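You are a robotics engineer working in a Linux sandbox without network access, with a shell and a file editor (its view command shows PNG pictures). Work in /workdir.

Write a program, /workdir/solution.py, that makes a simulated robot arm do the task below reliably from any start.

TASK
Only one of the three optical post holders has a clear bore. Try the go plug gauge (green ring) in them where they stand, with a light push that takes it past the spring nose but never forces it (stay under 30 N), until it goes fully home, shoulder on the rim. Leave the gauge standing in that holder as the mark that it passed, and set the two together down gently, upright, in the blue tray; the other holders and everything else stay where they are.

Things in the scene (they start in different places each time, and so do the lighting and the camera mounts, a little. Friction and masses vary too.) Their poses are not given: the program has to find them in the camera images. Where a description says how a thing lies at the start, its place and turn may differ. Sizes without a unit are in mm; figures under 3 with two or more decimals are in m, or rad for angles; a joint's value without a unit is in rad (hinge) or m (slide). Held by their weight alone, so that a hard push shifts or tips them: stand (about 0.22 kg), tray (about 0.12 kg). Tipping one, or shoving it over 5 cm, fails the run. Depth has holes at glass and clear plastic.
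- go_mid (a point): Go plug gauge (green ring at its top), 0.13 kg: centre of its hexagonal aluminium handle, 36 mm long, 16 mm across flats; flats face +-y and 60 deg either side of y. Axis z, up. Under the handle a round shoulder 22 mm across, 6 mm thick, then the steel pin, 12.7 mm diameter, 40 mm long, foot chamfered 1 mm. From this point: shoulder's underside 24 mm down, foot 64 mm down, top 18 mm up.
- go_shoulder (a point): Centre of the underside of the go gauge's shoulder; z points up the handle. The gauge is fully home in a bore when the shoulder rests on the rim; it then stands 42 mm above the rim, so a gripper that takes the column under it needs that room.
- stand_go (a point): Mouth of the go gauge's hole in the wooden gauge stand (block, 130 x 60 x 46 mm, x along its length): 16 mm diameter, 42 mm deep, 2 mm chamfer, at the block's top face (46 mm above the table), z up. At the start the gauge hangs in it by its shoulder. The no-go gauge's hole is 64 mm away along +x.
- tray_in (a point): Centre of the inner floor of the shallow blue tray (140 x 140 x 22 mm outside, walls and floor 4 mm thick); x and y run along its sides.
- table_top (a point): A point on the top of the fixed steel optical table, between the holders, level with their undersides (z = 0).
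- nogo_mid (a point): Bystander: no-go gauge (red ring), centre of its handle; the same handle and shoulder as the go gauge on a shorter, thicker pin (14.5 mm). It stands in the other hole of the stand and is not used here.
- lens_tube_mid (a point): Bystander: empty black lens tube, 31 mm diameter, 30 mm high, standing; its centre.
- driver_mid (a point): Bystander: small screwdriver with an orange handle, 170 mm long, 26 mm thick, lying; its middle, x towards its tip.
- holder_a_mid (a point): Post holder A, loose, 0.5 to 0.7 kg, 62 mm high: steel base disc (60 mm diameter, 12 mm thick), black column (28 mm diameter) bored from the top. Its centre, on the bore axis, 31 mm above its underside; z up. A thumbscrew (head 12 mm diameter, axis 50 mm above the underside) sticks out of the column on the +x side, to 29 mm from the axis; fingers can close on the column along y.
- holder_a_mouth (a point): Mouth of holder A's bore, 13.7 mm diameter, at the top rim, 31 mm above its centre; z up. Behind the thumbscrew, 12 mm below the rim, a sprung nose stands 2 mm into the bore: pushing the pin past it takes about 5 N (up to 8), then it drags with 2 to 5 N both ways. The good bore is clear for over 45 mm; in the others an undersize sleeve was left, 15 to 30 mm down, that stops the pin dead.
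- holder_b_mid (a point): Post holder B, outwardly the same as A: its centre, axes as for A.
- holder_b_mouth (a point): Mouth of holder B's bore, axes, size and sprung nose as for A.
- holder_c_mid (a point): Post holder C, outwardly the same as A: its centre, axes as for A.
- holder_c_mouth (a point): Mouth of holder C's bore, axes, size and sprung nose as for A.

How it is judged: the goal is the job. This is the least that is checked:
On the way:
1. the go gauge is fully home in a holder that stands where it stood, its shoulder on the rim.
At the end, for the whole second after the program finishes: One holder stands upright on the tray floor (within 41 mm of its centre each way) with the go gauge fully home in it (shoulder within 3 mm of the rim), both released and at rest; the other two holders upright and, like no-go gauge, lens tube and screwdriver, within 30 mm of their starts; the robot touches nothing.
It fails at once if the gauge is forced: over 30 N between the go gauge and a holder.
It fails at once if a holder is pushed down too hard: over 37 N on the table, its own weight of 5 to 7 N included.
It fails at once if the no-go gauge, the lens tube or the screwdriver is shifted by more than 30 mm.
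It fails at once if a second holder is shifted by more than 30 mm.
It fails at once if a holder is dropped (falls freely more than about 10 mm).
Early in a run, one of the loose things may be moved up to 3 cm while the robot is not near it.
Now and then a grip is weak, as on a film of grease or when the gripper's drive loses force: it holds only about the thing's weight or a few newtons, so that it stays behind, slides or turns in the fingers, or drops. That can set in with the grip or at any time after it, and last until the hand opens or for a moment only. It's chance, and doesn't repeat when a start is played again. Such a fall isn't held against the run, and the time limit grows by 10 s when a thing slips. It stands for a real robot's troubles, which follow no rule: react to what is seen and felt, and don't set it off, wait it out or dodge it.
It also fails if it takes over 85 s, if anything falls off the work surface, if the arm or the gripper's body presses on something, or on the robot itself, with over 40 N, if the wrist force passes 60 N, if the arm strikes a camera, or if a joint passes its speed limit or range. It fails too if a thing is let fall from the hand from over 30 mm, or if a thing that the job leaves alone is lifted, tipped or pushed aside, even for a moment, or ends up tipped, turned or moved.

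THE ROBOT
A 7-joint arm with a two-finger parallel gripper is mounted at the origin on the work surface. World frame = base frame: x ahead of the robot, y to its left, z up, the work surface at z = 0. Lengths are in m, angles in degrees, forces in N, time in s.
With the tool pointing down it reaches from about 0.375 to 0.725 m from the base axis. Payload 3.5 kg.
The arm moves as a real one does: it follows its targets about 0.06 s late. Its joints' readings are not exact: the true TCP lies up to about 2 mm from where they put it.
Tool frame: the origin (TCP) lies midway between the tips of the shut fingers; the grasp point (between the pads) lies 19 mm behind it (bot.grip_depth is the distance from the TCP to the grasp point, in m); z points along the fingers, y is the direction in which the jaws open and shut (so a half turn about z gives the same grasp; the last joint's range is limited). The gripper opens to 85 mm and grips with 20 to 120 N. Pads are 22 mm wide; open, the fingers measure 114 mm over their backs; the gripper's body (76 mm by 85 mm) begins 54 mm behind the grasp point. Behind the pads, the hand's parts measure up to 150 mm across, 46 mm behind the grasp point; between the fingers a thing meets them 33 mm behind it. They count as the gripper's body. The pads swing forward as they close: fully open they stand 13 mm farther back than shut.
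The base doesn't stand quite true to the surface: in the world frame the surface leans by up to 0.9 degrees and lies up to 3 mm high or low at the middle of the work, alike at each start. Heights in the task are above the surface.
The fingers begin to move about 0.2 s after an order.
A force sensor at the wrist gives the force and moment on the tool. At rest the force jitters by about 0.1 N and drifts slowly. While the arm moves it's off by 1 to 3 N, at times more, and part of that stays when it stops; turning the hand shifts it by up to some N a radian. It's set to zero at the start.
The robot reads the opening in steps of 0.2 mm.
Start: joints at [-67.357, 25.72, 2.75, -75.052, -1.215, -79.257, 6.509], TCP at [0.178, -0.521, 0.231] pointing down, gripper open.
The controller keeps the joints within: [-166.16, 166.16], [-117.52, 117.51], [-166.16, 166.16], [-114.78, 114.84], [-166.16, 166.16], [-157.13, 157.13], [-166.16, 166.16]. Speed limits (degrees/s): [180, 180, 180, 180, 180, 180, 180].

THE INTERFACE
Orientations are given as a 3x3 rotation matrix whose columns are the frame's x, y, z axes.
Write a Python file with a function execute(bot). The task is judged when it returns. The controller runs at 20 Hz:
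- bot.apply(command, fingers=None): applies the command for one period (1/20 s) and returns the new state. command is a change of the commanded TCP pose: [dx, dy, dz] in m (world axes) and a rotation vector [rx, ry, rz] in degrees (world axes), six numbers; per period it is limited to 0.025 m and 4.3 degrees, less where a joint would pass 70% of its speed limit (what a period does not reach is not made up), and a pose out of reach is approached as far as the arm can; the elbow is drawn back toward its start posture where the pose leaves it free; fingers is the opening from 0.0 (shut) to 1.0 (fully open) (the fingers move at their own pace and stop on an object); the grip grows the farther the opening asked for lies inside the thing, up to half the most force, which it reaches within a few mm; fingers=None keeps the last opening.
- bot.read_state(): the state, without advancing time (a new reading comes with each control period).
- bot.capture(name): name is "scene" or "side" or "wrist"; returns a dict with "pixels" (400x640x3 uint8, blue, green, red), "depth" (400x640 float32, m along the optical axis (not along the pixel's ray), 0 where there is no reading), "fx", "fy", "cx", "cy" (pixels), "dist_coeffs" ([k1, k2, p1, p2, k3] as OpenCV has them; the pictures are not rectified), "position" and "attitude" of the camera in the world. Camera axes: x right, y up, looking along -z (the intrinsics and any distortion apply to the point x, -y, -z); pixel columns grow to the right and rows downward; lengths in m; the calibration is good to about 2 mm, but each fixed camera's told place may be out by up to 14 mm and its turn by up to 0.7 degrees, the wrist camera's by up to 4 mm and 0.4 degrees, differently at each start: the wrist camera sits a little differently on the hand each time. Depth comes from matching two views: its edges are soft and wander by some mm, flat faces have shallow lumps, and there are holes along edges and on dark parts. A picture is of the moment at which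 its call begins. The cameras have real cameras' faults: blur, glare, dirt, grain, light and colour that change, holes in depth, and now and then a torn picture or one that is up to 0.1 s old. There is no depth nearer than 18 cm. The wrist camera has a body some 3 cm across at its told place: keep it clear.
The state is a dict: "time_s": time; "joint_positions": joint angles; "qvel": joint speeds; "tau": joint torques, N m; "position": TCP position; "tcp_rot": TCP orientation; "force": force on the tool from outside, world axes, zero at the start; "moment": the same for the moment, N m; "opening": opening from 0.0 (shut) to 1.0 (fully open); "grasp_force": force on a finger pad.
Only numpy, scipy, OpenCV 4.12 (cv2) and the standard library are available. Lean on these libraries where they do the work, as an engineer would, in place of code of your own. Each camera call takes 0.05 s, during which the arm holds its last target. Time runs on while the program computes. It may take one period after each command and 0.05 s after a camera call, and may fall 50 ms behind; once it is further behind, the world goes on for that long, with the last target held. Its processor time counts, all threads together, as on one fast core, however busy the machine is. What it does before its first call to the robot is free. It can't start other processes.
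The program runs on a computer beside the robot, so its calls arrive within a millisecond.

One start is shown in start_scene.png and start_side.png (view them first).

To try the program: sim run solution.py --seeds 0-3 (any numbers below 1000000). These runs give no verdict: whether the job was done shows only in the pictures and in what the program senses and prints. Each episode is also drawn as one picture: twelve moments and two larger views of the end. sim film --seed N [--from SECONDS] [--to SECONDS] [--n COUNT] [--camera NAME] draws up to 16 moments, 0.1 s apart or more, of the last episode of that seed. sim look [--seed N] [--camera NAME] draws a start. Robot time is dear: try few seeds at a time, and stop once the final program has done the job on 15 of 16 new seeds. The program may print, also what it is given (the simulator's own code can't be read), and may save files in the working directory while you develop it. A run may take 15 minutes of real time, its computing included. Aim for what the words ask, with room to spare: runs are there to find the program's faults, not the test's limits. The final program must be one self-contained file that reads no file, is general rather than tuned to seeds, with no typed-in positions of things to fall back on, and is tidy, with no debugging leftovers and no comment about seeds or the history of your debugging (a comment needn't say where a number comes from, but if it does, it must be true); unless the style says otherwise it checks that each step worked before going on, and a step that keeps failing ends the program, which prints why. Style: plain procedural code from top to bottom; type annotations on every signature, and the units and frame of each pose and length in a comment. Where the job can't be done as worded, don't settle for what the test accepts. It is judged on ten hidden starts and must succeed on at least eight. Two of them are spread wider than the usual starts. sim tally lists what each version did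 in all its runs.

View /workdir/start_scene.png

View /workdir/start_side.png

```bash
cd /workdir; ls -la; sim --help; sim run --help; sim look --help; sim film --help; nproc; python3 -V
```

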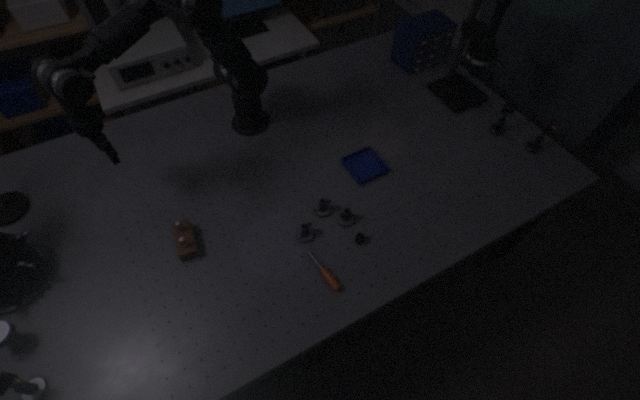

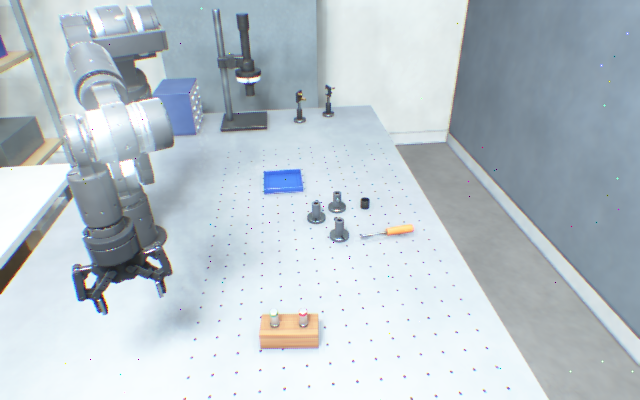

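```text
total 612
drwxr-xr-x  3 agent agent   4096 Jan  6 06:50 .
drwxr-xr-x 23 root  root    4096 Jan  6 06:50 ..
drwxr-xr-x  2 agent agent   4096 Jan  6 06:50 pics
-rw-r--r--  1 agent agent 359436 Jan  1  1970 start_scene.png
-rw-r--r--  1 agent agent 252345 Jan  1  1970 start_side.png
usage: sim [-h] {run,look,film,tally} ...

positional arguments:
  {run,look,film,tally}

options:
  -h, --help            show this help message and exit
usage: sim run [-h] [--seeds SEEDS] [--film] program

positional arguments:
  program

options:
  -h, --help     show this help message and exit
  --seeds SEEDS
  --film
usage: sim look [-h] [--seed SEED] [--camera CAMERA]

options:
  -h, --help       show this help message and exit
  --seed SEED
  --camera CAMERA
usage: sim film [-h] [--seed SEED] [--from START] [--to STOP] [--n N]
                [--camera CAMERA]

options:
  -h, --help       show this help message and exit
  --seed SEED
  --from START
  --to STOP
  --n N
  --camera CAMERA
4
Python 3.13.15
```

```bash
cd /workdir; for s in 1 2 3 4 5 6; do sim look --seed $s --camera scene; sim look --seed $s --camera side; done; sim look --seed 1 --camera wrist; ls pics; python3 -c "import matplotlib; print(1)"; sim tally
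```

```text
picture: /workdir/pics/look_1.png
picture: /workdir/pics/look_2.png
picture: /workdir/pics/look_3.png
picture: /workdir/pics/look_4.png
picture: /workdir/pics/look_5.png
picture: /workdir/pics/look_6.png
picture: /workdir/pics/look_7.png
picture: /workdir/pics/look_8.png
picture: /workdir/pics/look_9.png
picture: /workdir/pics/look_10.png
picture: /workdir/pics/look_11.png
picture: /workdir/pics/look_12.png
picture: /workdir/pics/look_13.png
look_1.png
look_10.png
look_11.png
look_12.png
look_13.png
look_2.png
look_3.png
look_4.png
look_5.png
look_6.png
look_7.png
look_8.png
look_9.png
no runs yet
Traceback (most recent call last):
  File "<string>", line 1, in <module>
    import matplotlib; print(1)
    ^^^^^^^^^^^^^^^^^
ModuleNotFoundError: No module named 'matplotlib'
```

```bash
cd /workdir; python3 -c "
import cv2,numpy as np
im=[cv2.imread(f'pics/look_{i}.png') for i in range(1,14)]
print([i.shape for i in im])
cv2.imwrite('m.png',np.vstack([np.hstack([im[0],im[2],im[4]]),np.hstack([im[1],im[3],im[5]]),np.hstack([im[6],im[8],im[10]]),np.hstack([im[7],im[9],im[11]])]))"
```

View /workdir/m.png

View /workdir/pics/look_13.png

```text
[(400, 640, 3), (400, 640, 3), (400, 640, 3), (400, 640, 3), (400, 640, 3), (400, 640, 3), (400, 640, 3), (400, 640, 3), (400, 640, 3), (400, 640, 3), (400, 640, 3), (400, 640, 3), (400, 640, 3)]
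```

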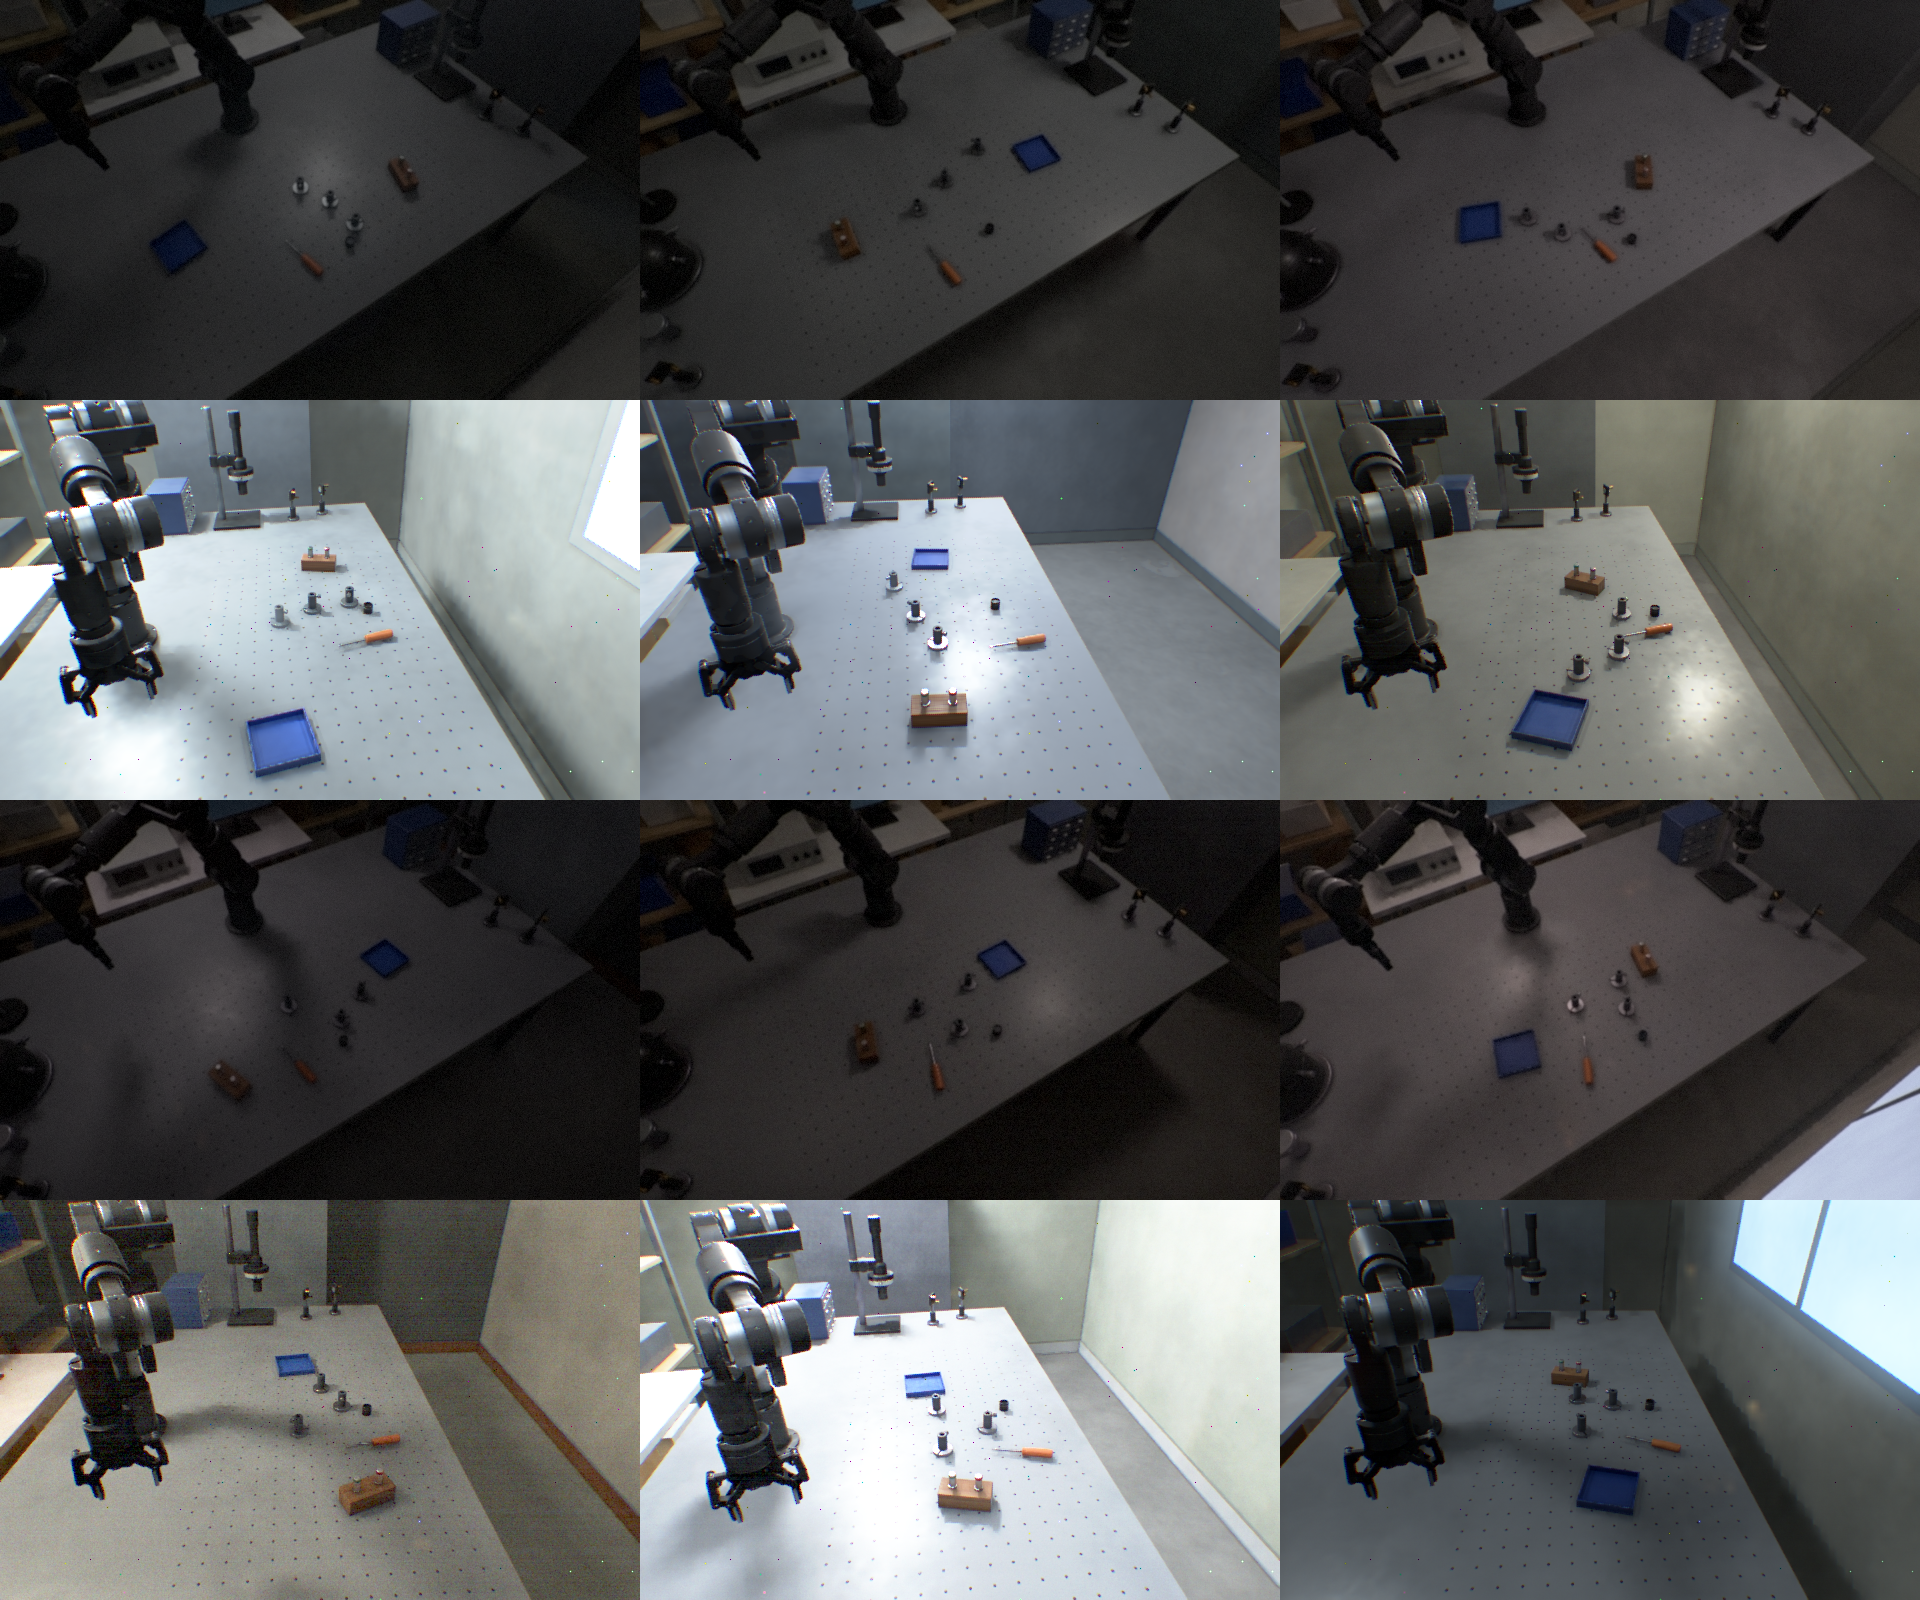

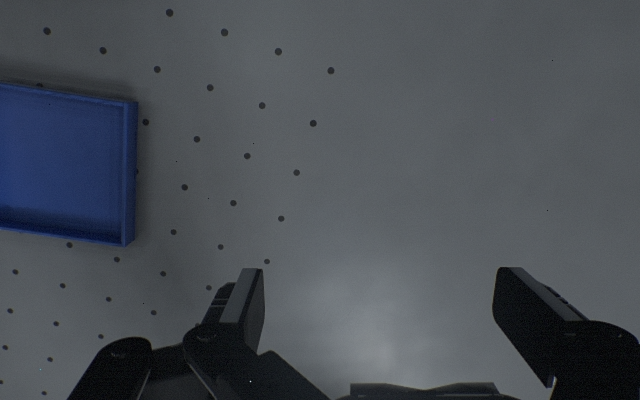

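```bash
cd /workdir; mkdir -p d; cat > p0.py <<'E'
import numpy as np, pickle
np.set_printoptions(precision=4,suppress=True)
def execute(bot):
    s=bot.read_state(); print(s, bot.grip_depth)
    out=[]
    for n in ('scene','side','wrist'):
        c=bot.capture(n); out.append((n,c,s))
        print(n,{k:v for k,v in c.items() if k not in('pixels','depth')})
    R=np.array(s['tcp_rot']); print(R.T@(np.array(c['position'])-s['position']), R.T@np.array(c['attitude']))
    pickle.dump(out,open('d/p0.pkl','wb'))
E
sim run p0.py --seeds 1; ls d
```

```text
seed 1: ran (1.45 s)
  peaks (forces smoothed over 0.04 s; joint_speed as a share of its limit): {'wrist_N': 0.06, 'joint_speed': 0.0}
  printed:
    {'time_s': 0.0, 'joint_positions': array([-67.2434,  25.7227,   2.8913, -75.0562,  -1.007 , -79.1134,
             6.5612]), 'qvel': array([ 0.0866, -0.0174,  0.0567,  0.0722,  0.0428,  0.0568,  0.0287]), 'tau': array([ -0.306 , -40.8351,  -2.3296,  17.6097,  -1.2416,  -0.0361,
             0.0148]), 'position': array([ 0.1812, -0.5201,  0.2309]), 'tcp_rot': array([[ 0.3254, -0.9456,  0.0052],
           [-0.9456, -0.3254, -0.0002],
           [ 0.0019, -0.0049, -1.    ]]), 'force': array([0., 0., 0.]), 'moment': array([ 0.002 , -0.0046,  0.0014]), 'grasp_force': 0.0, 'opening': 1.0012997658079625} 0.0187
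    scene {'fx': 358.1666666666667, 'fy': 358.00000000000006, 'cx': 320.3333333333333, 'cy': 199.83333333333334, 'dist_coeffs': array([-0.028 ,  0.0185,  0.    ,  0.    ,  0.    ]), 'position': array([ 1.1459, -0.3212,  1.0918]), 'attitude': array([[ 0.5359, -0.7083,  0.4595],
           [ 0.8443,  0.4443, -0.2997],
           [ 0.0081,  0.5485,  0.8361]])}
    side {'fx': 427.825, 'fy': 427.825, 'cx': 319.84, 'cy': 199.305, 'dist_coeffs': array([0., 0., 0., 0., 0.]), 'position': array([ 0.4647, -1.0796,  0.7779]), 'attitude': array([[ 0.993 ,  0.0745, -0.092 ],
           [-0.1176,  0.5328, -0.8381],
           [-0.0134,  0.843 ,  0.5378]])}
    wrist {'fx': 388.8, 'fy': 388.44, 'cx': 320.45, 'cy': 201.48, 'dist_coeffs': array([-0.0533,  0.0614, -0.0001,  0.0003, -0.0201]), 'position': array([ 0.2265, -0.5762,  0.3734]), 'attitude': array([[-0.9456,  0.3146,  0.0825],
           [-0.3252, -0.9099, -0.2575],
           [-0.006 , -0.2704,  0.9627]])}
    [ 0.0681 -0.0253 -0.1423] [[-0.0001  0.9622  0.2722]
     [ 1.     -0.0002  0.0011]
     [ 0.0011  0.2722 -0.9622]]
1 run
p0.pkl
```

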